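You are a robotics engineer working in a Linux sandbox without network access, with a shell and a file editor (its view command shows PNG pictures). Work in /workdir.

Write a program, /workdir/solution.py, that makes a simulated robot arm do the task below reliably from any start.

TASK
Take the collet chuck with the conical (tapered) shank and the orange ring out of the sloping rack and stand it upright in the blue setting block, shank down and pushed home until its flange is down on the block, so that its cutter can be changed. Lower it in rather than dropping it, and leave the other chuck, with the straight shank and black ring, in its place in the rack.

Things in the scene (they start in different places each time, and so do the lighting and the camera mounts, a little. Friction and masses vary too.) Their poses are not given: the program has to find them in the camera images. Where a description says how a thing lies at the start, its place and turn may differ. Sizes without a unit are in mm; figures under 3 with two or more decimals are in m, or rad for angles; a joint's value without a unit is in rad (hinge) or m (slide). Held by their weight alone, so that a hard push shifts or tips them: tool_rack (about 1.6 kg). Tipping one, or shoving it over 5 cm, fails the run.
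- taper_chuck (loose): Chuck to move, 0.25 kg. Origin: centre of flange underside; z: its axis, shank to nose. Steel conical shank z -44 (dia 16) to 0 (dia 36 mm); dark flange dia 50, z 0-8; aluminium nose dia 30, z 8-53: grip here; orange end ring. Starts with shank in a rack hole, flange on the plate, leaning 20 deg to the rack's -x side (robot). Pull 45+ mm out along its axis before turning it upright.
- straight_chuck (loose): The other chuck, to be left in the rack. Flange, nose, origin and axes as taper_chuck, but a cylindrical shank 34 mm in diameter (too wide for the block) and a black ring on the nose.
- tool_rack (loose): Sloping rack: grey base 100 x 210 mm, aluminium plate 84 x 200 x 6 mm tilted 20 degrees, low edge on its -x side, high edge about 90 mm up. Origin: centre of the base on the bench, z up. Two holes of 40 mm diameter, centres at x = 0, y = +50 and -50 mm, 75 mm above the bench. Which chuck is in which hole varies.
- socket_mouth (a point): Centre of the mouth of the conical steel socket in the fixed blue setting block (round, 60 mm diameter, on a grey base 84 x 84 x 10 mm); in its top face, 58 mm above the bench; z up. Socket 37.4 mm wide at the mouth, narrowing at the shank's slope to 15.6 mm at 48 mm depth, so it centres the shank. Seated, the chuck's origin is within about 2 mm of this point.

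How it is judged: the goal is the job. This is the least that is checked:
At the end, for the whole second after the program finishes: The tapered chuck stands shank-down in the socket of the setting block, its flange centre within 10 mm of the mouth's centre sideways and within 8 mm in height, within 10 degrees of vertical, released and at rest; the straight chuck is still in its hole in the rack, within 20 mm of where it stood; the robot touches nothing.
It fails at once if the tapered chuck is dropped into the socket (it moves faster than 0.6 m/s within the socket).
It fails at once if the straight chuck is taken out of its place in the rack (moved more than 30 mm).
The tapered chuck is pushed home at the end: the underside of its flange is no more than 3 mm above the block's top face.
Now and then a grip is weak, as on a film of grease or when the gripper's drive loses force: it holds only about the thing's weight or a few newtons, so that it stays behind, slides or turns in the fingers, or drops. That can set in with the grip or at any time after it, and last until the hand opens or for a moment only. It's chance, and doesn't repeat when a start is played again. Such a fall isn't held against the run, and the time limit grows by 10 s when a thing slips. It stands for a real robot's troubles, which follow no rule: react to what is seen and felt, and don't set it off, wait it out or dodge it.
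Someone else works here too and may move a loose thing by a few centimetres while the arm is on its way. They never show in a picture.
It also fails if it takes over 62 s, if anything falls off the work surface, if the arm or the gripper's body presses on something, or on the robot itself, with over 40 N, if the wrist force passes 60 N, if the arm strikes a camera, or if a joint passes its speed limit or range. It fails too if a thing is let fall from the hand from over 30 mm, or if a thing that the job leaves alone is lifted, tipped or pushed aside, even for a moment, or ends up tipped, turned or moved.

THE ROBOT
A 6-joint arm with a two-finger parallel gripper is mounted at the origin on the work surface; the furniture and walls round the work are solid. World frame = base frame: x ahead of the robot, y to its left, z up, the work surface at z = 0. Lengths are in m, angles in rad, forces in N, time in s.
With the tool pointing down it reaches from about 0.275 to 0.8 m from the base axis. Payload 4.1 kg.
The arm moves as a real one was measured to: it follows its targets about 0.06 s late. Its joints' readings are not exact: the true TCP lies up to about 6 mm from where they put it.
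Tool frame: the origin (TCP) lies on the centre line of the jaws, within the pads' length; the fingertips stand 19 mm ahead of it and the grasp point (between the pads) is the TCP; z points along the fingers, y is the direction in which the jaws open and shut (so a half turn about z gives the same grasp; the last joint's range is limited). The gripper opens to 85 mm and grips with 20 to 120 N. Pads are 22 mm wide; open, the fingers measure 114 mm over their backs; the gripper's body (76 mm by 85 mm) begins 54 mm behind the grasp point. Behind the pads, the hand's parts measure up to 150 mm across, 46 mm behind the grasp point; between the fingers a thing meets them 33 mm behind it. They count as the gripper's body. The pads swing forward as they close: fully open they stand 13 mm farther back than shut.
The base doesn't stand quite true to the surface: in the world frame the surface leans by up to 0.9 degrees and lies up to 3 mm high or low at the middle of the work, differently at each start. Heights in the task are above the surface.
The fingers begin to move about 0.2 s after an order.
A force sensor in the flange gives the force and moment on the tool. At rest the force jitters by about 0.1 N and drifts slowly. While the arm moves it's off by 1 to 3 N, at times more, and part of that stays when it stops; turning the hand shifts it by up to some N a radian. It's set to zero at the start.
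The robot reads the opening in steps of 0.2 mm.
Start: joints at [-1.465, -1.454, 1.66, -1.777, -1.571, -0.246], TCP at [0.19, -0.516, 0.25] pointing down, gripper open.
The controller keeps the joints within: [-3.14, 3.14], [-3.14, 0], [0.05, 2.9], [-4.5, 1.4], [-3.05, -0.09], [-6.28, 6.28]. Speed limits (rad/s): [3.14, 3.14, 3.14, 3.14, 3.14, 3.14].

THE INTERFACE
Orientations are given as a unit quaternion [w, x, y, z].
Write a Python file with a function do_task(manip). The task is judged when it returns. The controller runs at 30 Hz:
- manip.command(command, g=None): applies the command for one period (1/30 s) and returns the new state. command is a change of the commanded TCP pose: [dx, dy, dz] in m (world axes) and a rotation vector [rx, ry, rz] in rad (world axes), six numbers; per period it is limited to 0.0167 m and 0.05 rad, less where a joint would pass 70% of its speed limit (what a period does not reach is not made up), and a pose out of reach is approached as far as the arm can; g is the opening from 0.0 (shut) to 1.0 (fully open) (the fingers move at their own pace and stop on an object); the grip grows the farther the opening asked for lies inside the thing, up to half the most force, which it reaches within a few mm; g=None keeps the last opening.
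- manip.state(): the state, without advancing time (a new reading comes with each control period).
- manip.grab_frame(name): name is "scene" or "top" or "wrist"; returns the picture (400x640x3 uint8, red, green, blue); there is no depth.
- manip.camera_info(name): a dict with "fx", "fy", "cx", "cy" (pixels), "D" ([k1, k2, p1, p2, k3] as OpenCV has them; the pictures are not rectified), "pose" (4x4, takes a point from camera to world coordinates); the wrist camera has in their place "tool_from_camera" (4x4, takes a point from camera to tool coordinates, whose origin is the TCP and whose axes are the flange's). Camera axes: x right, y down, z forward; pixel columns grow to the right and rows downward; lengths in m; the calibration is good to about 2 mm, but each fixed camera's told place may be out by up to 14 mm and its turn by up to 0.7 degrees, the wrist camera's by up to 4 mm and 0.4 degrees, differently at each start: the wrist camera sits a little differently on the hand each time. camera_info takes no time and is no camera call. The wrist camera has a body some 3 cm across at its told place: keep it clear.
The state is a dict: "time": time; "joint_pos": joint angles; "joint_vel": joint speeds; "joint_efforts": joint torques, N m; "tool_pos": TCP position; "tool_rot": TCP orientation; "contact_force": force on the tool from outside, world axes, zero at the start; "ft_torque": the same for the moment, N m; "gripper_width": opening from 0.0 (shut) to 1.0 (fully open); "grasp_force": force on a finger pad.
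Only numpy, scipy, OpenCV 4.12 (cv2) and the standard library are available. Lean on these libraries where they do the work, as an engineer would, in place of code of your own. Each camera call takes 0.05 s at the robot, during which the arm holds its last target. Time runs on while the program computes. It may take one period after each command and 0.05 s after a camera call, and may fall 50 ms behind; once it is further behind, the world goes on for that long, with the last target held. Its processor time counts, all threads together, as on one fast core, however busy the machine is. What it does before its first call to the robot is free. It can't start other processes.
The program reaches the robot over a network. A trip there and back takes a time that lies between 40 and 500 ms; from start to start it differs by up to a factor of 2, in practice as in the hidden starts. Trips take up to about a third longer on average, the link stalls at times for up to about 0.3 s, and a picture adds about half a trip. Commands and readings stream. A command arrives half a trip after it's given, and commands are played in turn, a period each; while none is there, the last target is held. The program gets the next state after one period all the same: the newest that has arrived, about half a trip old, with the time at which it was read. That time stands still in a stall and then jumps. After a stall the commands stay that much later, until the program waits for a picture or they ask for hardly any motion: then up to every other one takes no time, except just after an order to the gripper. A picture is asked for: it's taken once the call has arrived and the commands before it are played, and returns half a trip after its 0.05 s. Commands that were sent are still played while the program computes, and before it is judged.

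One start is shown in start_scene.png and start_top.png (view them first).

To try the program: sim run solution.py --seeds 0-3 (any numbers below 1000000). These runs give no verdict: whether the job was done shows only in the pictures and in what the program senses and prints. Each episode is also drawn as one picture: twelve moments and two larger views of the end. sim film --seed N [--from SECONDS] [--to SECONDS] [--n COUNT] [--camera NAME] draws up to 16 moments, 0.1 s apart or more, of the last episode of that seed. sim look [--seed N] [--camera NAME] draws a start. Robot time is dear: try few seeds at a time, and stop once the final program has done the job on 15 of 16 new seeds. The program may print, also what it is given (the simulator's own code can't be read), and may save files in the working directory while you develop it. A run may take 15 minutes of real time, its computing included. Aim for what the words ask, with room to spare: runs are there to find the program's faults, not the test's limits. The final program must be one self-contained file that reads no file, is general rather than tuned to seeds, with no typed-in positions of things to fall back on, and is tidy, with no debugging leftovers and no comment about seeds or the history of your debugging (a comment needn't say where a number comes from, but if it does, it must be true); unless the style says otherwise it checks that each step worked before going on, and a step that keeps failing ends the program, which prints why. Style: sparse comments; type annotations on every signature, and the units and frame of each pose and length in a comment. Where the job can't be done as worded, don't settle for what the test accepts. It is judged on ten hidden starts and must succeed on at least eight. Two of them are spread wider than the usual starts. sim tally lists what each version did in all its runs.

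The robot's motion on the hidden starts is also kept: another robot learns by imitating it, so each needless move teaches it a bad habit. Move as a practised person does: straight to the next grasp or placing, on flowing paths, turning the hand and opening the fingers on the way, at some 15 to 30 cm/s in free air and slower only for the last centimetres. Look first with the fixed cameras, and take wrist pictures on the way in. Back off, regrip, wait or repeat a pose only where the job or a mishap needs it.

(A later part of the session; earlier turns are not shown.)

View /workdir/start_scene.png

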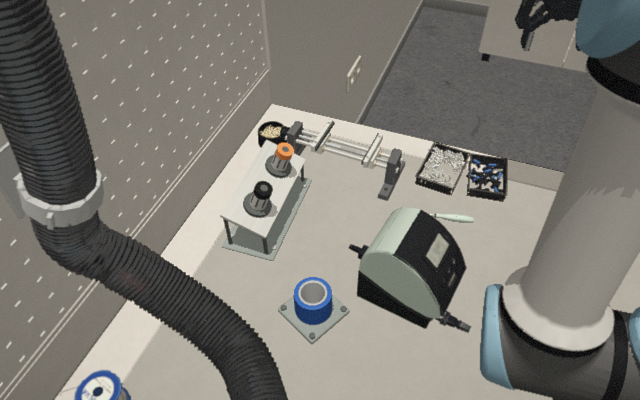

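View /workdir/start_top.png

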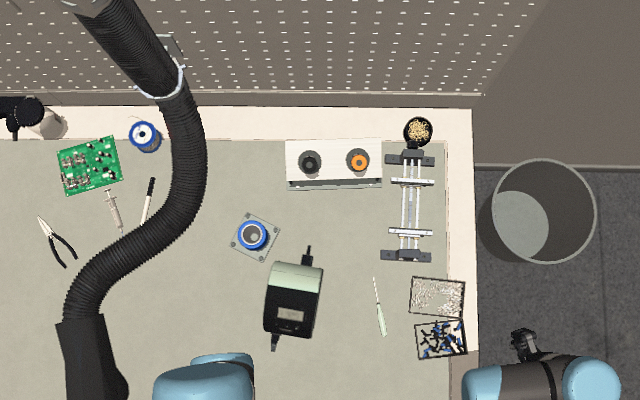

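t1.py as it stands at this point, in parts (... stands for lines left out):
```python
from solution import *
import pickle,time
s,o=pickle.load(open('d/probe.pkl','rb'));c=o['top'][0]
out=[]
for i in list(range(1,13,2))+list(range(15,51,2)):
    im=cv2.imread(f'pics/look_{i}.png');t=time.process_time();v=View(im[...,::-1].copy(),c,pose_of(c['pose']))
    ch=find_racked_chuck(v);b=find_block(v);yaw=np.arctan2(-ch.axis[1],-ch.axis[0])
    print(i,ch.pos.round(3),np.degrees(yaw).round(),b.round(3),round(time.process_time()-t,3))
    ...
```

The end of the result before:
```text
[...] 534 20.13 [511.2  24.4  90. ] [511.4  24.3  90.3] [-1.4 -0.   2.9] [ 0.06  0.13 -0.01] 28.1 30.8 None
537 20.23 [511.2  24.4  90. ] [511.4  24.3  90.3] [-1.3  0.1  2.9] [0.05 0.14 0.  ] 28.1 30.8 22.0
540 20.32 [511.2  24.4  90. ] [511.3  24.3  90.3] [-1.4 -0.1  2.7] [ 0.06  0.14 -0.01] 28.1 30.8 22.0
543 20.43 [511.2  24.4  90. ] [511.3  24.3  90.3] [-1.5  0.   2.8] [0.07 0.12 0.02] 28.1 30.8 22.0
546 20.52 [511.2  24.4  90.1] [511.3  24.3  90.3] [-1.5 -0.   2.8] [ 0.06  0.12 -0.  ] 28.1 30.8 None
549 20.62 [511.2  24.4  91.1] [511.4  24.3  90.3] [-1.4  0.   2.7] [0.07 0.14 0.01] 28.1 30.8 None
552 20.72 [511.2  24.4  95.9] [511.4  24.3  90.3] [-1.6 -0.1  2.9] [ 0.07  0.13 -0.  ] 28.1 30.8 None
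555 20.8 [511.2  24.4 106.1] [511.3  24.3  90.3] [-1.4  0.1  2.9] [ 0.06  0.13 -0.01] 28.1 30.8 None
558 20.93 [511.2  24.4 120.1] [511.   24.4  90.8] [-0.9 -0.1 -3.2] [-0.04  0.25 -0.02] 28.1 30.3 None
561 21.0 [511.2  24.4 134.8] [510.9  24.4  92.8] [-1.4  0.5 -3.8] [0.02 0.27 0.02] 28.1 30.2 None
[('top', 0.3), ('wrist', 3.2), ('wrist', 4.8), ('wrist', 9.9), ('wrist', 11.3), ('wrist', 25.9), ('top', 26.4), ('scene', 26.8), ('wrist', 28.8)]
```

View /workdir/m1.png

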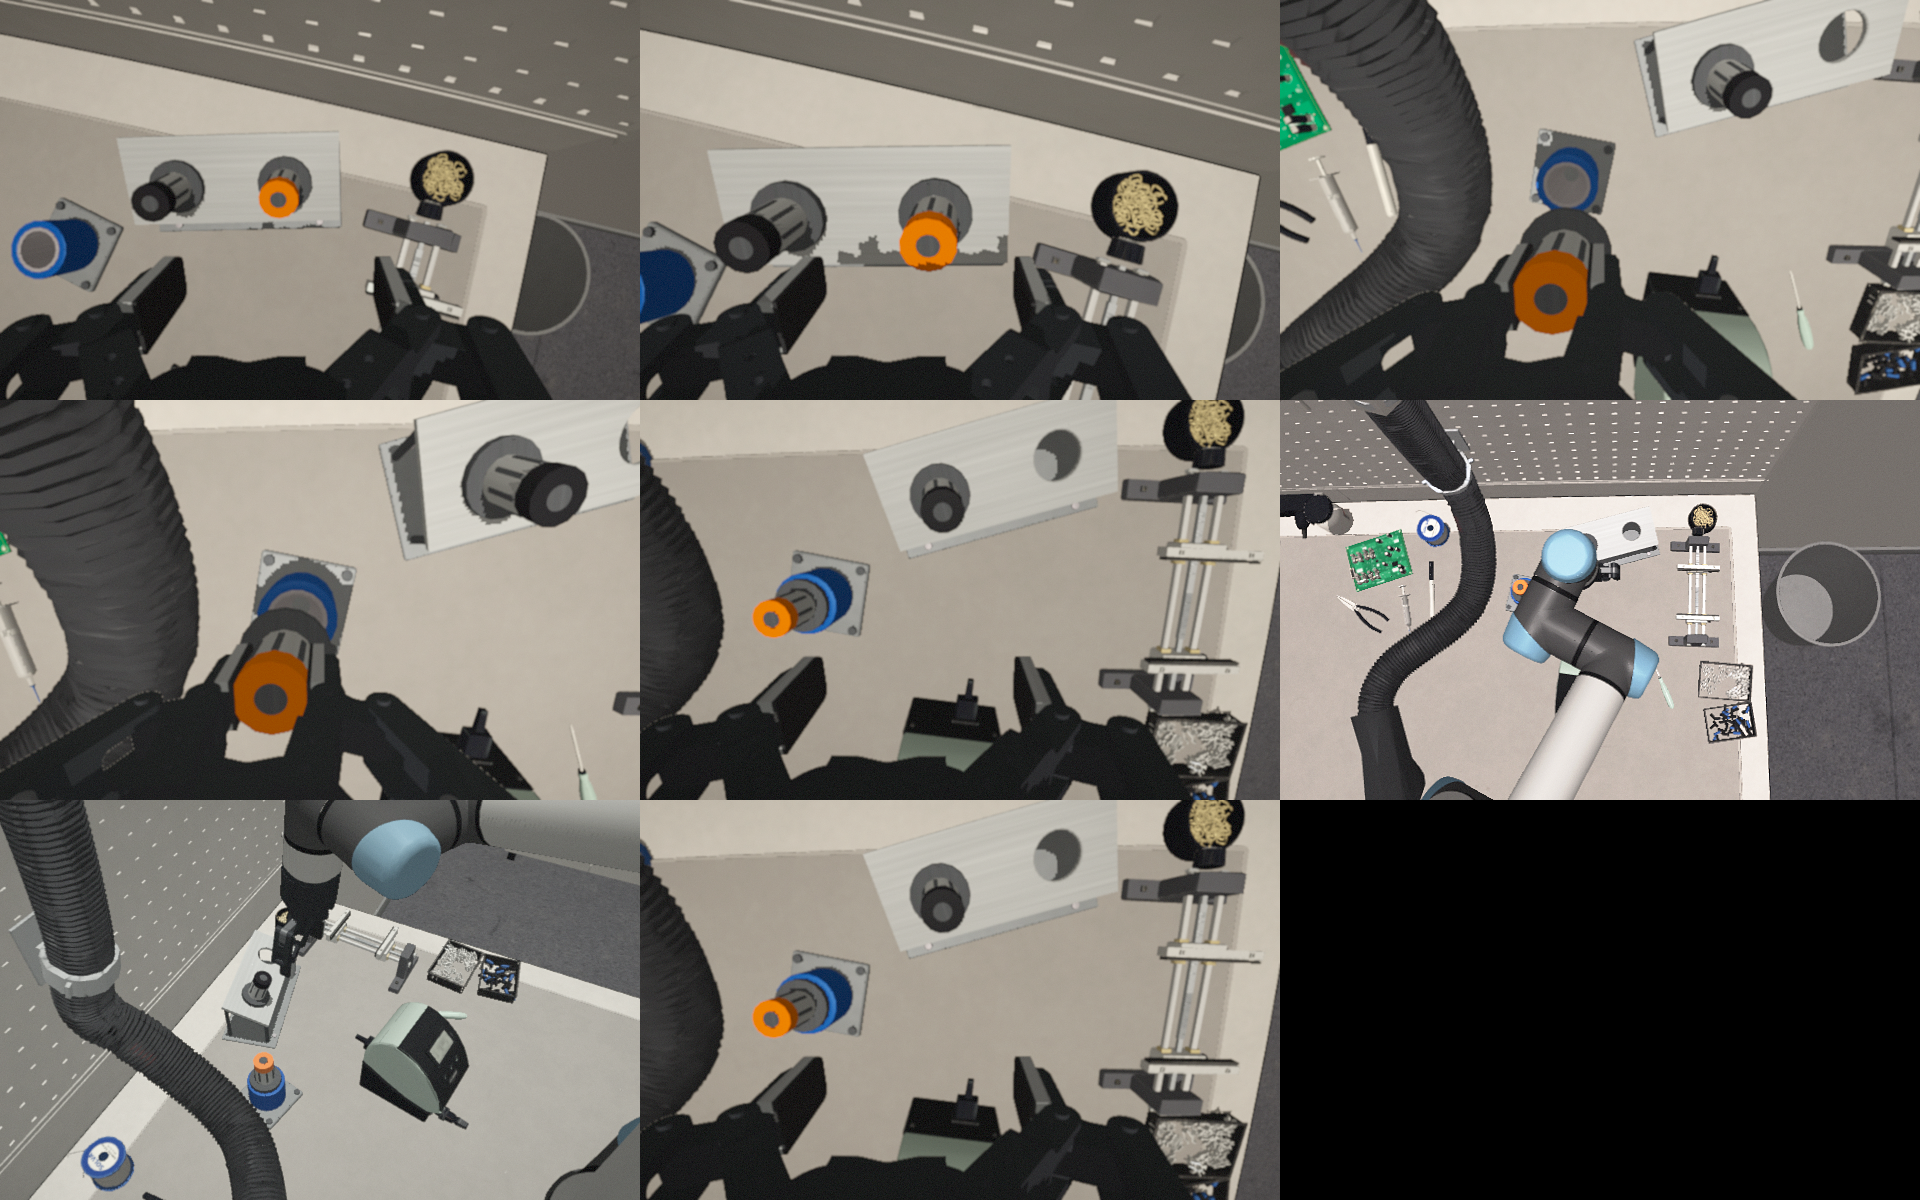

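```bash
cd /workdir; cp solution.py v1.py; cat > solution.py <<'E'
"""Move the tapered collet chuck from the sloping rack into the setting block.

Lengths are in m, angles in rad, forces in N, times in s and picture
coordinates in px. Poses and points are in the world frame unless marked otherwise.
"""
from __future__ import annotations

from dataclasses import dataclass
from itertools import product
from typing import Any, Callable, Sequence

import cv2
import numpy as np
from scipy.ndimage import map_coordinates
from scipy.optimize import least_squares
from scipy.spatial.transform import Rotation

Array = np.ndarray

PERIOD = 1 / 30  # s
UP = np.array([0.0, 0.0, 1.0])
HAND_DOWN = Rotation.from_euler("x", np.pi)

# Heights along the chuck's axis above its flange's underside (m).
NOSE_TOP = 0.0535
RING_MIDDLE = 0.049
GRIP_HEIGHT = 0.033
SHANK_TIP = -0.044

# Heights above the bench (m).
RACK_RING_HEIGHT = 0.122
MOUTH_HEIGHT = 0.058
HOVER_HEIGHT = 0.190  # of the carried chuck's flange
SURVEY_HEIGHT = 0.240  # of the TCP

RACK_LEAN = np.radians(20)
STANDING = np.cos(np.radians(38))  # least upward part of the axis of a chuck that counts as standing

# Gaps between the pads (m).
OPEN = 0.085
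CLEAR = 0.048
SQUEEZE = 0.021
EMPTY = 0.025

# The TCP's distances short of the grasp at the two wrist pictures (m).
FAR_LOOK = 0.130
NEAR_LOOK = 0.055

TRAVEL_SPEED = 0.27  # m/s
CARRY_SPEED = 0.22  # m/s
TURN_SPEED = 1.0  # rad/s
FIRM_GRIP = 45.0  # N
GOOD_FIT = 0.6  # share of an outline that must match the picture
LAST_START = 50.0  # s; no new attempt is begun after this


class Mishap(Exception):
    """A step went wrong in a way that a fresh look at the chuck may put right."""


class GiveUp(Exception):
    """The job cannot go on."""


# ---------------------------------------------------------------- geometry


@dataclass
class Pose:
    pos: Array  # m
    rot: Rotation

    @property
    def axis(self) -> Array:
        return self.rot.apply(UP)

    def apply(self, points: Array) -> Array:
        return self.rot.apply(points) + self.pos

    def along(self, distance: float) -> Pose:
        """This pose shifted along its own z axis (m)."""
        return Pose(self.pos + distance * self.axis, self.rot)

    def raised(self, height: float) -> Pose:
        """This pose shifted along world z (m)."""
        return Pose(self.pos + height * UP, self.rot)

    def inv(self) -> Pose:
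        return Pose(-self.rot.inv().apply(self.pos), self.rot.inv())

    def __mul__(self, other: Pose) -> Pose:
        return Pose(self.apply(other.pos), self.rot * other.rot)


def pose_of(matrix: Array) -> Pose:
    return Pose(np.array(matrix)[:3, 3], Rotation.from_matrix(np.array(matrix)[:3, :3]))


def unit(vectors: Array) -> Array:
    return vectors / np.linalg.norm(vectors, axis=-1, keepdims=True)


def swing(start: Array, end: Array) -> Rotation:
    """Shortest rotation from one direction to another."""
    return Rotation.align_vectors(end, start)[0]


def heading(rot: Rotation) -> Array:
    """Turn (rad) about world z of one or more hand orientations, their tilt left aside."""
    x, y = rot.as_quat().T[:2]
    return np.angle((x + 1j * y) ** 2)


def hand_down(pos: Array, turn: float) -> Pose:
    """TCP at pos (m), pointing down, turned (rad) about world z."""
    return Pose(pos, Rotation.from_euler("z", turn) * HAND_DOWN)


def lathe(*circles: tuple[float, float], count: int = 40) -> Array:
    """Points on circles (radius, z in m) about an object's z axis."""
    angle = np.linspace(0, 2 * np.pi, count, endpoint=False)
    return np.vstack([np.c_[r * np.cos(angle), r * np.sin(angle), np.full(count, z)] for r, z in circles])


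def corners(xs: Sequence[float], ys: Sequence[float], zs: Sequence[float]) -> Array:
    return np.array(list(product(xs, ys, zs)))


def chuck_at(ring: Array, lean: float, yaw: float) -> Pose:
    """Chuck with the middle of its ring at ring (m), leaning (rad) away from the direction yaw (rad)."""
    return Pose(ring, Rotation.from_euler("yz", [-lean, yaw])).along(-RING_MIDDLE)


# ---------------------------------------------------------------- vision


class View:
    """A picture and the pose of the camera that took it."""

    def __init__(self, image: Array, info: dict[str, Any], camera: Pose) -> None:
        self.camera = camera
        self.size = np.array(image.shape[1::-1])
        self.matrix = np.array([[info["fx"], 0, info["cx"]], [0, info["fy"], info["cy"]], [0, 0, 1]])
        self.distortion = np.asarray(info["D"], float)
        self.hsv = cv2.cvtColor(image, cv2.COLOR_RGB2HSV)
        red, green, blue = cv2.split(cv2.GaussianBlur(image.astype(np.float32), (0, 0), 0.6))
        self.layers = {"warm": red - blue, "cool": blue - red, "dark": (red + green + blue) / -3}

    def project(self, points: Array) -> Array:
        local = self.camera.rot.apply(points - self.camera.pos, inverse=True)
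        return cv2.projectPoints(local, np.zeros(3), np.zeros(3), self.matrix, self.distortion)[0][:, 0]

    def at_depth(self, pixel: Array, depth: float) -> Array:
        """Point (m) on a pixel's ray, depth (m) in front of the camera."""
        flat = cv2.undistortPoints(np.array([[pixel]], float), self.matrix, self.distortion)[0, 0]
        return self.camera.apply(np.append(flat, 1) * depth)

    def at_height(self, pixel: Array, height: float) -> Array:
        """Point (m) where a pixel's ray meets the level z = height (m)."""
        ray = self.at_depth(pixel, 1) - self.camera.pos
        return self.camera.pos + ray * (height - self.camera.pos[2]) / ray[2]

    def scale(self, point: Array) -> float:
        """Pixels per metre at a point (m)."""
        return self.matrix[0, 0] / float((point - self.camera.pos) @ self.camera.axis)

    def plan(self, layer: Array, centre: Array, cell: float, half: int) -> Array:
        """A layer mapped onto the level through centre (m): 2 half + 1 cells (m) a side, columns along x."""
        origin = centre - [half * cell, half * cell, 0] - self.camera.pos
        cell_to_ray = self.camera.rot.inv().as_matrix() @ np.column_stack([[cell, 0, 0], [0, cell, 0], origin])
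        maps = cv2.initUndistortRectifyMap(self.matrix, self.distortion, np.linalg.inv(cell_to_ray), np.eye(3),
                                           (2 * half + 1, 2 * half + 1), cv2.CV_32FC1)
        return cv2.remap(layer.astype(np.float32), *maps, cv2.INTER_LINEAR)

    def edges(self, layer: str, pixels: Array, normals: Array, reach: float) -> tuple[Array, Array]:
        """Offset (px) and strength of the layer's steepest fall along each normal; strength 0 if there is none."""
        steps = np.arange(-reach - 1, reach + 1.1, 0.5)
        grid = (pixels[:, None] + normals[:, None] * steps[:, None]).astype(np.float32)
        profile = cv2.remap(self.layers[layer], grid, None, cv2.INTER_CUBIC, borderMode=cv2.BORDER_REPLICATE)
        fall = profile[:, :-2] - profile[:, 2:]
        peak = fall[:, 1:-1].argmax(axis=1) + 1
        before, top, after = (fall[np.arange(len(peak)), peak + k] for k in (-1, 0, 1))
        found = (top > 3) & (top >= before) & (top >= after)
        offset = steps[peak + 1] + 0.25 * (before - after) / np.minimum(before - 2 * top + after, -1e-6)
        return offset * found, top * found


@dataclass
class Part:
    """A convex part: its points (m, object frame), the layer it stands out in, and the parts that may hide it."""

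    points: Array
    layer: str
    covers: tuple[Array, ...] = ()


# Radii are those the outlines show in pictures, a little under the nominal ones (m, object frame).
NOSE_BODY = lathe((0.0165, 0.008), (0.0165, NOSE_TOP), count=12)
NECK_BODY = lathe((0.0160, 0.008), (0.0160, 0.039), count=12)
FLANGE_BODY = lathe((0.027, 0.0), (0.027, 0.008), count=16)
SHANK_BODY = lathe((0.009, SHANK_TIP), (0.019, 0.0), count=12)
CHUCK = (
    Part(lathe((0.01495, 0.0405), (0.01495, NOSE_TOP)), "warm", (NECK_BODY, FLANGE_BODY)),
    Part(lathe((0.00643, NOSE_TOP)), "cool", (NOSE_BODY,)),
    Part(lathe((0.02445, 0.0), (0.02445, 0.008)), "dark", (NOSE_BODY, SHANK_BODY)),
)
BLOCK = (Part(lathe((0.02265, 0.0)), "warm"), Part(lathe((0.02925, 0.0)), "cool"))

# Silhouette edges of the fully open pads, and the fingers when shut on the nose (m, tool frame).
PAD_EDGES = np.array([
    [[0.005, -0.0428, 0.0043], [-0.006, -0.0428, 0.0043]],
    [[-0.011, -0.0428, -0.004], [-0.011, -0.0428, -0.026]],
    [[-0.006, 0.0428, 0.0043], [0.005, 0.0428, 0.0043]],
    [[-0.011, 0.0428, -0.016], [-0.011, 0.0428, -0.004]],
])
SHUT_FINGERS = (corners([-0.012, 0.012], [0.0145, 0.03], [-0.05, 0.019]),
                corners([-0.012, 0.012], [-0.017, -0.03], [-0.05, 0.019]))


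def outline(view: View, part: Part, pose: Pose, covers: Sequence[Array]) -> tuple[Array, Array, Array]:
    """A part's visible outline: points (m, object frame), pixels and outward normals."""
    pixels = view.project(pose.apply(part.points))
    hull = cv2.convexHull(pixels.astype(np.float32), returnPoints=False)[:, 0]
    points, pixels = part.points[hull], pixels[hull]
    sides = unit(np.roll(pixels, -1, axis=0) - pixels)
    normals = (sides + np.roll(sides, 1, axis=0))[:, ::-1] * [1, -1]
    normals /= np.linalg.norm(normals, axis=1, keepdims=True) + 1e-9
    level = part.points[:, 2].mean()
    eye = (view.camera.pos - pose.pos) @ pose.axis
    in_front = [pose.apply(cover) for cover in part.covers if (cover[:, 2].mean() - level) * (eye - level) > 0]
    seen = np.all((pixels > 3) & (pixels < view.size - 4), axis=1)
    for cover in [*in_front, *covers]:
        polygon = cv2.convexHull(view.project(cover).astype(np.float32))
        seen &= [cv2.pointPolygonTest(polygon, pixel, False) < 0 for pixel in pixels.tolist()]
    return points[seen], pixels[seen], normals[seen]


def match(view: View, parts: Sequence[Part], pose: Pose, reach: float, covers: Sequence[Array]) -> list[Array]:
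    """Outline points (m, object frame), the edge pixels found within reach (px), normals and edge strengths."""
    rows = [(np.empty((0, 3)), np.empty((0, 2)), np.empty((0, 2)), np.empty(0))]
    for part in parts:
        points, pixels, normals = outline(view, part, pose, covers)
        if len(points):
            offset, strength = view.edges(part.layer, pixels, normals, reach)
            rows.append((points, pixels + normals * offset[:, None], normals, strength))
    return [np.concatenate(column) for column in zip(*rows)]


def fit(view: View, parts: Sequence[Part], guess: Pose, reach: float, tilt: float,
        covers: Sequence[Array] = ()) -> tuple[Pose, float]:
    """Fit a round object's outlines to the picture; also gives the share of them that match.

    reach: how far (m) to search for edges. tilt: how far (rad) the guess's axis may be out.
    covers: convex point sets (m) that stand in front of the object.
    """
    def placed(x: Array) -> Pose:
        return Pose(guess.pos + 0.015 * x[:3], guess.rot * Rotation.from_rotvec([*(tilt * x[3:]), 0]))

    def misfit(x: Array) -> Array:
        return np.r_[((view.project(placed(x).apply(points)) - targets) * normals).sum(axis=1)[found], x]

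    x = np.zeros(5)
    for pixel_reach in np.geomspace(max(reach * view.scale(guess.pos), 2), 2, 4).round():
        points, targets, normals, strength = match(view, parts, placed(x), pixel_reach, covers)
        found = strength > 0
        if found.sum() < 20:
            return guess, 0.0
        x = least_squares(misfit, x, loss="soft_l1", f_scale=0.3, max_nfev=10).x
    return placed(x), float(np.sum(np.abs(misfit(x)[:-5]) < 0.8) / len(found))


def best_fit(view: View, guesses: Sequence[Pose], covers: Sequence[Array] = ()) -> tuple[Pose, float]:
    """Fit the chuck from the most promising of many guesses."""
    def promise(guess: Pose) -> float:
        reach = round(0.004 * view.scale(guess.pos)) + 1
        return float(np.minimum(match(view, CHUCK, guess, reach, covers)[3], 20).sum())

    def support(result: tuple[Pose, float]) -> float:
        return result[1] * float(np.minimum(match(view, CHUCK, result[0], 1, covers)[3], 20).sum())

    fits = [fit(view, CHUCK, guess, 0.006, 0.2, covers) for guess in sorted(guesses, key=promise)[-8:]]
    return fit(view, CHUCK, max(fits, key=support)[0], 0.003, 0.2, covers)


def mount_error(view: View, tool: Pose) -> Array | None:
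    """How far (m, tool frame) the wrist camera sits from where the view puts it, seen on the open pads."""
    points = np.vstack([np.linspace(start, end, 10) for start, end in PAD_EDGES])
    ends = view.project(tool.apply(PAD_EDGES.reshape(-1, 3)))
    normals = np.repeat(unit(ends[1::2] - ends[::2])[:, ::-1] * [1, -1], 10, axis=0)

    def misfit(shift: Array) -> Array:
        return ((view.project(tool.apply(points - shift)) - targets) * normals).sum(axis=1) * (strength > 0)

    shift = np.zeros(3)
    for reach in (12, 5, 2):
        pixels = view.project(tool.apply(points - shift))
        offset, strength = view.edges("dark", pixels, normals, reach)
        targets = pixels + normals * offset[:, None]
        shift = least_squares(misfit, shift, loss="soft_l1", f_scale=0.3, x_scale=1e-3).x
    matched = ((strength > 0) & (np.abs(misfit(shift)) < 1.2)).reshape(-1, 10).mean(axis=1)
    return shift if matched.min() >= 0.5 and np.linalg.norm(shift) < 0.008 else None


def find_ring(view: View) -> tuple[Array, float] | None:
    """Middle and radius (px) of the orange ring."""
    mask = cv2.inRange(view.hsv, (4, 120, 80), (21, 255, 255))
    mask = cv2.morphologyEx(mask, cv2.MORPH_OPEN, np.ones((3, 3), np.uint8))
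    blobs = cv2.findContours(mask, cv2.RETR_EXTERNAL, cv2.CHAIN_APPROX_NONE)[0]
    blob = max(blobs, key=cv2.contourArea, default=None)
    if blob is None or cv2.contourArea(blob) < 20:
        return None
    middle, radius = cv2.minEnclosingCircle(blob)
    return np.array(middle), radius + 0.5


def find_racked_chuck(view: View) -> tuple[Pose, float] | None:
    """Rough pose of the racked chuck (y along the rack), and its neighbour's place (m) on that y axis."""
    ring = find_ring(view)
    if ring is None:
        return None
    middle = view.at_height(ring[0], RACK_RING_HEIGHT)
    rims = lathe((0.021, 0.004), (0.029, 0.004))

    def flange_contrast(chuck: Pose, offset: float) -> float:
        grid = view.project(chuck.apply(rims + [0, offset, 0])).astype(np.float32).reshape(2, -1, 2)
        inside, outside = cv2.remap(view.layers["dark"], grid, None, cv2.INTER_LINEAR)
        return float(np.percentile(inside - outside, 30))

    chucks = [chuck_at(middle, RACK_LEAN, yaw) for yaw in np.radians(np.arange(-70, 71, 2))]
    return max(product(chucks, (-0.1, 0.1)), key=lambda pair: flange_contrast(pair[0], 0) + flange_contrast(*pair))


def locate_chuck(view: View, expected: Pose | None) -> Pose | None:
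    """The chuck's pose in a wrist picture, tried first as it was expected to lie, then every other way."""
    ring = find_ring(view)
    if ring is None:
        return None
    pixel, radius = ring
    if expected is not None:
        middle = view.at_height(pixel, expected.along(RING_MIDDLE).pos[2])
        chuck, share = fit(view, CHUCK, Pose(middle, expected.rot).along(-RING_MIDDLE), 0.005, 0.1)
        if share > 0.8:
            return chuck
    middle = view.at_depth(pixel, 0.0158 * view.matrix[0, 0] / radius)
    if middle[2] < 0.01:
        middle = view.at_height(pixel, 0.02)
    guesses = [chuck_at(middle, lean, yaw) for lean in np.radians([10, 25, 48, 70, 86, 102])
               for yaw in np.linspace(-np.pi, np.pi, round(28 * np.sin(lean)), endpoint=False)]
    chuck, share = best_fit(view, guesses)
    return chuck if share > GOOD_FIT else None


def locate_held_chuck(view: View, tool: Pose, held: Pose) -> Pose | None:
    """The gripped chuck's pose (tool frame); it may have slid or turned from held (tool frame)."""
    fingers = [tool.apply(finger) for finger in SHUT_FINGERS]
    chuck, share = fit(view, CHUCK, tool * held, 0.003, 0.1, fingers)
    if share < 0.72:
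        guesses = [tool * Pose(np.array([side, 0, 0]), Rotation.from_euler("y", turn)) * held.along(-slide)
                   for side in (-0.006, 0, 0.006) for turn in np.radians(np.arange(-50, 51, 10))
                   for slide in (0, 0.007, 0.014, 0.021, 0.028)]
        chuck, share = max((chuck, share), best_fit(view, guesses, fingers), key=lambda result: result[1])
    return tool.inv() * chuck if share > 0.5 else None


def find_block(view: View, near: Array | None = None) -> Array | None:
    """Rough socket mouth (m): a blue ring of the block's size, sought about near (m) or else all over."""
    centre = view.at_height(view.size / 2, MOUTH_HEIGHT) if near is None else near
    cell, half = (0.002, 220) if near is None else (0.001, 80)
    radius = cell * np.hypot(*np.mgrid[-30:31, -30:31])

    def band(layer: Array, inner: float, outer: float) -> Array:
        kernel = ((radius >= inner) & (radius <= outer)).astype(np.float32)
        return cv2.filter2D(layer, -1, kernel / kernel.sum(), borderType=cv2.BORDER_CONSTANT)

    blue = view.plan(cv2.inRange(view.hsv, (100, 80, 40), (125, 255, 255)) / 255, centre, cell, half)
    score = band(blue, 0.024, 0.029) - 2 * band(blue, 0.015, 0.022)
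    if near is None:
        # The socket is darker than the blue round it; a reel with a white label is not.
        value = view.plan(view.hsv[..., 2], centre, cell, half)
        score[band(value, 0.008, 0.016) > 1.05 * band(value, 0.024, 0.029)] = 0
    _, best, _, index = cv2.minMaxLoc(score)
    return centre + np.append(np.subtract(index, half) * cell, 0) if best > 0.3 else None


def locate_mouth(view: View, near: Array, covers: Sequence[Array]) -> Array | None:
    """The socket mouth (m) in a wrist picture."""
    rough = find_block(view, near)
    if rough is None:
        return None
    block, share = fit(view, BLOCK, Pose(rough, Rotation.identity()), 0.003, 0.005, covers)
    return block.pos if share > GOOD_FIT and abs(block.pos[2] - MOUTH_HEIGHT) < 0.02 else None


# ---------------------------------------------------------------- planning

# Points on the fingers, knuckles, body and wrist camera (m, tool frame).
HAND_POINTS = np.vstack([
    corners([-0.011, 0.011], [-0.038, 0.038], [0.012]),
    corners([-0.015, 0.015], [-0.052, 0.052], [-0.02]),
    corners([-0.02, 0.02], [-0.07, 0.07], [-0.046, -0.07]),
    lathe((0.043, -0.06), (0.043, -0.11), (0.043, -0.17), count=6),
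    corners([0.09], [0.005, 0.035], [-0.11, -0.14]),
])


class Clutter:
    """Rough heights (m) of what stands on the bench, for keeping the hand and wrist clear of it."""

    CELL = 0.004  # m
    HALF = 120  # cells

    def __init__(self, top: View, mouth: Array) -> None:
        self.centre = mouth.copy()
        value = np.ascontiguousarray(top.hsv[..., 2])
        dark = (value < 0.45 * np.percentile(value, 65)).astype(np.uint8)
        dark = cv2.morphologyEx(dark, cv2.MORPH_CLOSE, np.ones((3, 3), np.uint8))
        dark = cv2.morphologyEx(dark, cv2.MORPH_OPEN, cv2.getStructuringElement(cv2.MORPH_ELLIPSE, (13, 13)))
        _, labels, stats, _ = cv2.connectedComponentsWithStats(dark)
        # Big dark things are tall, and long ones such as a hose may hang over the bench at any height.
        area, length = stats[:, cv2.CC_STAT_AREA], stats[:, 2:4].max(axis=1)
        tall = np.select([length > 130, area > 1200], [0.30, 0.15])[labels] * dark
        low = 0.04 * (cv2.Canny(value, 120, 240) > 0)
        self.heights = np.maximum(top.plan(tall, np.append(mouth[:2], 0.14), self.CELL, self.HALF),
                                  top.plan(cv2.dilate(low, np.ones((3, 3))), mouth, self.CELL, self.HALF))
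        self.add(mouth + lathe((0.03, 0.0)))

    def cells(self, points: Array) -> Array:
        return (points - self.centre)[..., :2] / self.CELL + self.HALF

    def add(self, points: Array) -> None:
        """Mark a convex thing, given by points (m) on its top."""
        patch = np.zeros_like(self.heights)
        cv2.fillConvexPoly(patch, cv2.convexHull(self.cells(points).round().astype(np.int32)), points[:, 2].max())
        self.heights = np.maximum(self.heights, patch)

    def cost(self, pos: Array, rot: Rotation) -> Array:
        """For each TCP pose (pos in m), how deep (m, summed) the hand and wrist come into things or near them."""
        matrices = rot.as_matrix()
        hand = pos[:, None] + HAND_POINTS @ matrices.transpose(0, 2, 1)
        # The three wrist joints' housings, from the arm's link lengths.
        last = pos - 0.254 * matrices[:, :, 2]
        reach = np.linalg.norm(last[:, :2], axis=1)
        pan = np.arctan2(last[:, 1], last[:, 0]) - np.arcsin(0.133 / np.maximum(reach, 0.14))
        left = np.c_[-np.sin(pan), np.cos(pan), np.zeros_like(pan)]
        middle = last + 0.1 * unit(np.cross(left, matrices[:, :, 2]))
        housings = np.stack([last, middle, middle - 0.133 * left], axis=1)
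        wrist = (housings[:, :, None] + lathe((0.05, -0.04), count=6)).reshape(len(pos), -1, 3)
        points = np.concatenate([hand, wrist], axis=1)
        grown = cv2.dilate(self.heights, cv2.getStructuringElement(cv2.MORPH_ELLIPSE, (9, 9)))
        ground = np.maximum(self.heights, cv2.GaussianBlur(grown, (0, 0), 3))
        below = map_coordinates(ground, self.cells(points).transpose(2, 0, 1)[::-1], order=1, mode="nearest")
        out_of_reach = np.maximum(reach - 0.68, 0) + np.maximum(0.33 - reach, 0)
        return np.maximum(below + 0.015 - points[..., 2], 0).sum(axis=1) + 10 * out_of_reach

    def choose(self, pos: Array, rot: Rotation, now: Pose, back: Array, extra: Array | float = 0.0) -> Pose:
        """The TCP pose that is clearest, also when moved by back (m), for the least turn from now."""
        turn = np.abs(heading(rot) - heading(now.rot))
        cost = self.cost(pos, rot) + self.cost(pos + back, rot) + 0.03 * turn + 10 * (turn > 3) + extra
        best = int(np.argmin(cost))
        return Pose(pos[best], rot[best])

    def plan_grasp(self, chuck: Pose, now: Pose) -> Pose:
        """TCP pose on the nose: along the axis of a standing chuck, slanting down onto a fallen one."""
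        if chuck.axis[2] > STANDING:
            turns = np.radians(np.arange(-90, 91, 10))
            rot = swing(now.axis, -chuck.axis) * now.rot * Rotation.from_euler("z", turns)
            pos = np.tile(chuck.along(GRIP_HEIGHT).pos, (len(rot), 1))
            return self.choose(pos, rot, now, FAR_LOOK * chuck.axis)
        # The tilt is shared between picking up and setting down, with the camera uppermost when picking up.
        lean = np.arccos(chuck.axis[2])
        level = Rotation.from_euler("z", np.arctan2(-chuck.axis[1], -chuck.axis[0]))
        tilts, rolls = corners(lean - np.radians([25, 35, 45, 55, 65]), np.radians([-20, 0, 20]), [0]).T[:2]
        tilts = np.clip(tilts, 0, np.radians(55))
        rot = (Rotation.from_rotvec(np.outer(rolls, chuck.axis)) * level
               * Rotation.from_euler("y", -tilts) * HAND_DOWN)
        nose, fingers = chuck.along(GRIP_HEIGHT).pos, rot.apply(UP)
        tips = (corners([-0.011, 0.011], [-0.022, 0.022], [0.018]) @ rot.as_matrix().transpose(0, 2, 1))[..., 2]
        floor = chuck.apply(CHUCK[2].points)[:, 2].min()
        short = np.maximum(floor + 0.004 - nose[2] - tips.min(axis=1), 0) / -fingers[:, 2]
        extra = 0.3 * (tilts ** 2 + (lean - tilts) ** 2) + 0.3 * np.abs(rolls) + 10 * (short > 0.012)
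        return self.choose(nose - short[:, None] * fingers, rot, now, -FAR_LOOK * fingers, extra)

    def plan_seat(self, held: Pose, mouth: Array, now: Pose) -> Pose:
        """TCP pose at which the chuck, gripped as held (tool frame), stands home in the socket."""
        upright = swing((now * held).axis, UP) * now.rot
        rot = Rotation.from_euler("z", np.radians(np.arange(-170, 171, 10))) * upright
        return self.choose(mouth - rot.apply(held.pos), rot, now, (HOVER_HEIGHT - MOUTH_HEIGHT) * UP)

    def plan_survey(self, point: Array, now: Pose) -> Pose:
        """TCP pose from which the wrist camera looks down on a point (m)."""
        offsets = corners([-0.12, -0.08, -0.04, 0], np.linspace(-0.16, 0.16, 9), [0])
        pos = np.append(point[:2], SURVEY_HEIGHT) + offsets
        rot = Rotation.concatenate([HAND_DOWN] * len(pos))
        return self.choose(pos, rot, now, np.zeros(3), 0.2 * np.linalg.norm(offsets, axis=1))


# ---------------------------------------------------------------- motion


class Arm:
    """Streams smooth paths to the robot and keeps its newest state."""

    def __init__(self, manip: Any) -> None:
        self.manip = manip
        self.state = manip.state()
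        self.target = self.tool
        self.last_change = np.zeros(6)  # m and rad in one period
        self.mount_shift = np.zeros(3)  # m, tool frame

    @property
    def tool(self) -> Pose:
        return Pose(np.array(self.state["tool_pos"]), Rotation.from_quat(self.state["tool_rot"], scalar_first=True))

    @property
    def force(self) -> Array:
        return np.array(self.state["contact_force"])

    @property
    def gap(self) -> float:
        """Gap between the pads (m)."""
        return self.state["gripper_width"] * OPEN

    @property
    def grip(self) -> float:
        return self.state["grasp_force"]

    def step(self, target: Pose, gap: float | None = None) -> None:
        self.last_change = np.r_[target.pos - self.target.pos, (target.rot * self.target.rot.inv()).as_rotvec()]
        self.state = self.manip.command(self.last_change, None if gap is None else gap / OPEN)
        self.target = target

    def move(self, *legs: tuple[Pose, float], blend: float = 0.5, gap: Callable[[], float | None] = lambda: None,
             stop: Callable[[], bool] = lambda: False) -> bool:
        """Flow through (pose, speed in m/s) legs, rounded over blend (s); False if stop cut it short."""
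        previous = self.target
        knots, times = [np.r_[previous.pos, previous.rot.as_quat()]], [0.0]
        for pose, speed in legs:
            quat = pose.rot.as_quat()
            knots.append(np.r_[pose.pos, quat * np.copysign(1, quat @ knots[-1][3:])])
            turn = (pose.rot * previous.rot.inv()).magnitude()
            times.append(times[-1] + max(np.linalg.norm(pose.pos - previous.pos) / speed, turn / TURN_SPEED, 1e-3))
            previous = pose
        window = np.hanning(round(blend / PERIOD) + 2)[1:-1]
        clock = np.arange(2 - len(window), times[-1] / PERIOD + len(window)) * PERIOD
        path = np.column_stack([np.convolve(np.interp(clock, times, column), window / window.sum(), "valid")
                                for column in np.transpose(knots)])
        for row in path:
            self.step(Pose(row[:3], Rotation.from_quat(row[3:])), gap())
            if stop():
                return False
        return True

    def brake(self) -> None:
        """Come to rest smoothly after a move was cut short."""
        for change in np.outer(np.linspace(0.8, 0, 5), self.last_change):
            self.step(Pose(self.target.pos + change[:3], Rotation.from_rotvec(change[3:]) * self.target.rot))

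    def wait(self, seconds: float, gap: float | None = None, until: Callable[[], bool] = lambda: False) -> bool:
        for _ in range(round(seconds / PERIOD)):
            self.step(self.target, gap)
            if until():
                return True
        return False

    def look(self, name: str) -> View:
        if name == "wrist":
            self.wait(2 * PERIOD)
        image = self.manip.grab_frame(name)
        info = self.manip.camera_info(name)
        self.state = self.manip.state()
        if name != "wrist":
            return View(image, info, pose_of(info["pose"]))
        if np.linalg.norm(self.target.pos - self.tool.pos) > 0.005:
            self.target = self.tool
        mount = pose_of(info["tool_from_camera"])
        view = View(image, info, self.tool * Pose(mount.pos + self.mount_shift, mount.rot))
        shift = mount_error(view, self.tool) if self.gap > OPEN - 0.0005 else None
        if shift is not None:
            self.mount_shift += shift
            view.camera.pos += self.tool.rot.apply(shift)
        return view


# ---------------------------------------------------------------- the job


class Job:
    """Picks the chuck up and seats it, looking for it afresh after each mishap."""

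    def __init__(self, arm: Arm) -> None:
        self.arm = arm
        self.start = arm.target
        for _ in range(3):
            top = arm.look("top")
            racked, mouth = find_racked_chuck(top), find_block(top)
            if racked is not None and mouth is not None:
                break
        else:
            raise GiveUp("the top camera does not show both the chuck and the block")
        self.chuck, self.neighbour = racked
        self.mouth = mouth  # m
        self.mouth_measured = False
        self.rack_marked = False
        self.clutter = Clutter(top, mouth)
        self.last_seen = self.chuck.pos  # m

    def run(self) -> None:
        for _ in range(5):
            try:
                self.seat(self.carry(self.pick()))
                self.release()
                found = locate_chuck(self.arm.look("wrist"), Pose(self.mouth, Rotation.identity()))
            except Mishap as mishap:
                print(f"{self.arm.state['time']:.1f} s: {mishap}")
                found = None
            self.chuck = found or self.search()
            if np.linalg.norm(self.chuck.pos - self.mouth) < 0.005 and self.chuck.axis[2] > np.cos(0.07):
                print("The chuck stands home in the block.")
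                return
            if self.arm.state["time"] > LAST_START:
                raise GiveUp("the chuck is not home and there is no time for another attempt")
        raise GiveUp("the chuck is not home after five attempts")

    def approach(self) -> Pose:
        """Come in on the chuck, correcting by wrist pictures; gives the TCP pose for the grasp."""
        arm = self.arm
        natural = hand_down(self.chuck.pos, np.arctan2(-self.chuck.axis[1], -self.chuck.axis[0]))
        grasp = self.clutter.plan_grasp(self.chuck, arm.target if self.rack_marked else natural)
        look = grasp.along(-FAR_LOOK)
        over = Pose(np.append(look.pos[:2], max(look.pos[2], 0.21)), look.rot)
        arm.move((over, TRAVEL_SPEED), (look, 0.2), blend=0.7, gap=lambda: OPEN)
        for looks in range(5):
            chuck = locate_chuck(arm.look("wrist"), self.chuck)
            if chuck is None:
                raise Mishap("the chuck is not where it was expected")
            if chuck.axis[2] < -0.5:
                raise GiveUp("the chuck stands on its nose, which cannot be gripped")
            moved = np.linalg.norm(chuck.pos - self.chuck.pos)
            if looks and moved < 0.008 and chuck.axis @ self.chuck.axis > np.cos(0.15):
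                correction = swing(self.chuck.axis, chuck.axis)
                if chuck.axis[2] > STANDING:
                    grasp = Pose(chuck.along(GRIP_HEIGHT).pos, correction * grasp.rot)
                else:
                    grasp = self.clutter.plan_grasp(chuck, grasp)
                self.chuck, self.last_seen = chuck, chuck.pos
                if (grasp.rot * arm.target.rot.inv()).magnitude() < 0.2:
                    return grasp
            else:
                self.chuck, self.last_seen = chuck, chuck.pos
                grasp = self.clutter.plan_grasp(chuck, grasp)
            arm.move((grasp.along(-NEAR_LOOK), 0.17))
        raise Mishap("the chuck does not keep still")

    def pick(self) -> Pose:
        """Grip the nose; gives the chuck's pose in the tool frame."""
        arm = self.arm
        grasp = self.approach()
        if not self.rack_marked:
            self.rack_marked = True
            self.clutter.add(self.chuck.apply(corners([-0.05, 0.05], self.neighbour / 2 + np.array([-0.1, 0.1]), [0])))
            self.clutter.add(self.chuck.apply(NOSE_BODY + [0, self.neighbour, 0]))
        free = arm.force

        def bumped() -> bool:
            return bool(np.linalg.norm(arm.force - free) > 15)

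        if not arm.move((grasp.along(-0.035), 0.1), (grasp, 0.08), blend=0.4, gap=lambda: CLEAR, stop=bumped):
            self.back_off("the fingers met something on the way in")
        for _ in range(3):
            for gap in np.linspace(CLEAR - 0.008, SQUEEZE, 9):
                arm.step(grasp, gap)
            if arm.wait(1.2, until=lambda: arm.grip > FIRM_GRIP or arm.gap < EMPTY) and EMPTY < arm.gap < 0.032:
                return grasp.inv() * self.chuck
            if not EMPTY < arm.gap < 0.032:
                break
            print(f"{arm.state['time']:.1f} s: the grip is weak ({arm.grip:.0f} N), gripping again")
            arm.wait(1.5, CLEAR, until=lambda: arm.gap > CLEAR - 0.008)
        self.back_off("the fingers found no firm grip on the nose")

    def back_off(self, reason: str) -> None:
        arm = self.arm
        arm.wait(1.5, CLEAR, until=lambda: arm.gap > CLEAR - 0.008)
        arm.move((arm.target.along(-0.09), 0.15))
        raise Mishap(reason)

    def check_held(self) -> None:
        if self.arm.gap < EMPTY:
            self.last_seen = self.arm.tool.pos
            self.arm.brake()
            raise Mishap("the chuck slipped out of the fingers")

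    def hover(self, held: Pose) -> Pose:
        """TCP pose above the block, set back a little so that the camera sees the socket past the flange."""
        seat = self.clutter.plan_seat(held, self.mouth, self.arm.target)
        return Pose(seat.apply(np.array([-0.012, 0, 0])) + (HOVER_HEIGHT - MOUTH_HEIGHT) * UP, seat.rot)

    def carry(self, held: Pose) -> Pose:
        """Draw the chuck out and bring it upright above the block; held is its pose in the tool frame."""
        arm = self.arm
        if self.chuck.axis[2] > STANDING:
            legs = [(Pose(arm.target.pos + 0.08 * self.chuck.axis, arm.target.rot), 0.15)]
        else:
            high = hand_down(np.append(arm.target.pos[:2], SURVEY_HEIGHT), heading(arm.target.rot))
            legs = [(arm.target.raised(0.07), 0.12), (high, CARRY_SPEED)]
        arm.move(*legs, (self.hover(held), CARRY_SPEED), stop=lambda: arm.gap < EMPTY)
        self.check_held()
        return held

    def aim(self, held: Pose) -> Pose:
        """See the chuck and the socket in one picture; gives the chuck's pose in the tool frame."""
        arm = self.arm
        for _ in range(3):
            view = arm.look("wrist")
            self.check_held()
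            seen = locate_held_chuck(view, arm.tool, held)
            if seen is None:
                arm.wait(0.3)
                continue
            turned, held = seen.axis @ held.axis < np.cos(0.25), seen
            covers = [(arm.tool * held).apply(body) for body in (FLANGE_BODY, SHANK_BODY)]
            mouth = locate_mouth(view, self.mouth, covers)
            if mouth is not None:
                self.clutter.centre += mouth - self.mouth
                self.mouth, self.mouth_measured = mouth, True
            if self.mouth_measured and not turned:
                return held
            aside = np.zeros(3) if turned else arm.target.rot.apply([-0.03, 0, 0])
            hover = self.hover(held)
            arm.move((Pose(hover.pos + aside, hover.rot), CARRY_SPEED))
        self.check_held()
        if not self.mouth_measured:
            raise GiveUp("the wrist camera does not show the held chuck and the socket")
        return held

    def seat(self, held: Pose) -> None:
        """Lower the chuck, gripped as held (tool frame), into the socket and push it home."""
        arm = self.arm
        for _ in range(3):
            held = self.aim(held)
            seat = self.clutter.plan_seat(held, self.mouth, arm.target)
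            if self.lower(seat):
                return
            self.check_held()
            print(f"{arm.state['time']:.1f} s: the chuck did not go home, aiming again")
            clear = Pose(np.append(arm.target.pos[:2], max(arm.target.pos[2], seat.pos[2] + 0.07)), arm.target.rot)
            arm.move((clear, 0.12), (self.hover(held), CARRY_SPEED), gap=lambda: SQUEEZE)
        raise GiveUp("the chuck does not go home in the socket")

    def lower(self, seat: Pose) -> bool:
        """Go down to the TCP pose seat until the block pushes back; False if something else is felt first."""
        arm = self.arm
        free, grip, eased = arm.force, arm.grip, arm.gap + 0.0004

        def height() -> float:
            return float(arm.target.pos[2] - seat.pos[2])

        def troubled() -> bool:
            slipping = height() > 0.05 and abs(arm.grip - grip) > 5
            return slipping or arm.gap < EMPTY or bool(np.linalg.norm(arm.force - free) > 20)

        # With the shank in the socket the grip is eased, so that the chuck can centre itself
        # and gives way in the fingers rather than being forced.
        if not arm.move((seat.raised(0.07), 0.16), (seat.raised(0.022), 0.12), (seat.raised(0.002), 0.04), blend=0.4,
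                        gap=lambda: eased if height() < 0.028 and grip > FIRM_GRIP else None, stop=troubled):
            return False
        read_at = arm.state["time"]
        while height() > -0.025 and arm.gap > EMPTY:
            push = arm.force - free
            sideways = np.linalg.norm(push[:2])
            if sideways > 20:
                return False
            if push[2] > 7 + 0.5 * sideways:
                return bool(arm.tool.pos[2] - seat.pos[2] < 0.006)
            fresh, read_at = arm.state["time"] > read_at, arm.state["time"]
            arm.step(arm.target.raised(-0.0035 * PERIOD * fresh))
        return False

    def release(self) -> None:
        arm = self.arm
        if not arm.wait(2.0, CLEAR + 0.006, until=lambda: arm.gap > 0.033):
            raise GiveUp("the fingers do not open")
        arm.move((arm.target.along(-0.08), 0.16))
        self.last_seen = self.mouth

    def search(self) -> Pose:
        """Find the chuck, first where it was last seen, then wherever the fixed cameras show it."""
        arm = self.arm
        for attempt in range(4):
            survey = self.clutter.plan_survey(self.last_seen, arm.target)
            risen = Pose(np.append(arm.target.pos[:2], max(arm.target.pos[2], 0.19)), arm.target.rot)
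            arm.move((risen, 0.2), (survey, TRAVEL_SPEED), gap=lambda: OPEN if arm.target.pos[2] > 0.18 else None)
            view = arm.look("wrist")
            chuck = locate_chuck(view, None)
            if chuck is not None:
                return chuck
            ring = find_ring(view) if attempt == 0 else None
            for name in ("top", "scene"):
                if ring is None:
                    view = arm.look(name)
                    ring = find_ring(view)
            if ring is None:
                arm.move((self.start, TRAVEL_SPEED))
                view = arm.look("top")
                ring = find_ring(view)
            if ring is None:
                break
            self.last_seen = view.at_height(ring[0], 0.03)
        raise GiveUp("the chuck cannot be found")


def do_task(manip: Any) -> None:
    try:
        Job(Arm(manip)).run()
    except GiveUp as reason:
        print(f"Stopped: {reason}.")
E
cat > t1.py <<'E'
from solution import *
import pickle,time
s,o=pickle.load(open('d/probe.pkl','rb'));c=o['top'][0]
out=[]
for i in list(range(1,13,2))+list(range(15,51,2)):
    im=cv2.imread(f'pics/look_{i}.png');t=time.process_time();v=View(im[...,::-1].copy(),c,pose_of(c['pose']))
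    ch,nb=find_racked_chuck(v);b=find_block(v);yaw=np.arctan2(-ch.axis[1],-ch.axis[0])
    C=Clutter(v,b);g=C.plan_grasp(ch,hand_down(ch.pos,yaw))
    C.add(ch.apply(corners([-0.05, 0.05], nb / 2 + np.array([-0.1, 0.1]), [0])));C.add(ch.apply(NOSE_BODY+[0,nb,0]))
    st=C.plan_seat(g.inv()*ch,b,g)
    print(i,ch.pos.round(3),nb,np.degrees([yaw,heading(g.rot),heading(st.rot)]).round(),b.round(3),round(time.process_time()-t,3))
    h=cv2.cvtColor(cv2.resize((C.heights/.3*255).astype('u1'),None,fx=2,fy=2),cv2.COLOR_GRAY2BGR)
    for p,col in((g,(0,255,0)),(st,(0,0,255))):
        for u in C.cells(p.apply(HAND_POINTS)): cv2.circle(h,tuple((u*2).astype(int)),1,col,-1)
    out.append(np.ascontiguousarray(h[::-1,::-1].transpose(1,0,2))[70:370,90:400])
cv2.imwrite('m1.png',np.vstack([np.hstack(out[6*k:6*k+6]) for k in range(4)]))
E
python3 t1.py
```

View /workdir/m1.png

```text
1 [ 0.679 -0.168  0.076] 0.1 [-2. -2. 38.] [0.486 0.002 0.058] 0.128
3 [ 0.587 -0.083  0.076] 0.1 [26. 26. 26.] [ 0.468 -0.158  0.058] 0.188
5 [ 0.646 -0.089  0.076] 0.1 [14. 14. 14.] [ 0.532 -0.19   0.058] 0.164
7 [ 0.656 -0.201  0.076] 0.1 [ 14.  14. -86.] [0.536 0.026 0.058] 0.16
9 [ 0.546 -0.156  0.076] 0.1 [-10. -10. -10.] [0.426 0.01  0.058] 0.157
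11 [ 0.652 -0.111  0.076] -0.1 [-20. -20. -60.] [0.532 0.004 0.058] 0.162
15 [ 0.683 -0.123  0.076] -0.1 [-12. -12. -32.] [ 0.598 -0.006  0.058] 0.157
17 [ 0.675 -0.117  0.076] 0.1 [12. 12. 12.] [ 0.508 -0.05   0.058] 0.157
19 [ 0.547 -0.049  0.076] -0.1 [ -8.  -8. -98.] [0.436 0.054 0.058] 0.153
21 [ 0.617 -0.078  0.076] -0.1 [ 20.  20. -90.] [0.464 0.022 0.058] 0.113
23 [ 0.621 -0.06   0.076] 0.1 [  4.   4. -86.] [0.44  0.06  0.058] 0.112
25 [ 0.632 -0.08   0.076] -0.1 [-20. -20. -20.] [ 0.46  -0.23   0.058] 0.119
27 [ 0.548 -0.206  0.076] 0.1 [ -6.  -6. -76.] [0.554 0.02  0.058] 0.115
29 [ 0.692 -0.085  0.076] 0.1 [4. 4. 4.] [ 0.494 -0.116  0.058] 0.119
31 [ 0.549 -0.008  0.076] -0.1 [20. 20. 20.] [ 0.446 -0.21   0.058] 0.139
33 [ 0.676 -0.104  0.076] -0.1 [-2. -2. -2.] [ 0.428 -0.234  0.058] 0.134
35 [ 0.597 -0.164  0.076] 0.1 [-8. -8. -8.] [ 0.47  -0.022  0.058] 0.122
37 [ 0.64  -0.01   0.076] -0.1 [-2. -2. -2.] [ 0.504 -0.114  0.058] 0.114
39 [ 0.65  -0.034  0.076] -0.1 [-6. -6. -6.] [ 0.522 -0.022  0.058] 0.121
41 [ 0.616 -0.111  0.076] -0.1 [-2. -2. -2.] [ 0.468 -0.01   0.058] 0.119
43 [ 0.664 -0.064  0.076] -0.1 [-8. -8. -8.] [ 0.424 -0.23   0.058] 0.116
45 [ 0.583 -0.055  0.076] -0.1 [-0.  0. 20.] [0.444 0.034 0.058] 0.126
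47 [ 0.506 -0.097  0.076] -0.1 [8. 8. 8.] [ 0.378 -0.22   0.058] 0.163
49 [ 0.654 -0.082  0.076] 0.1 [-8. -8. -8.] [ 0.516 -0.194  0.058] 0.162
```

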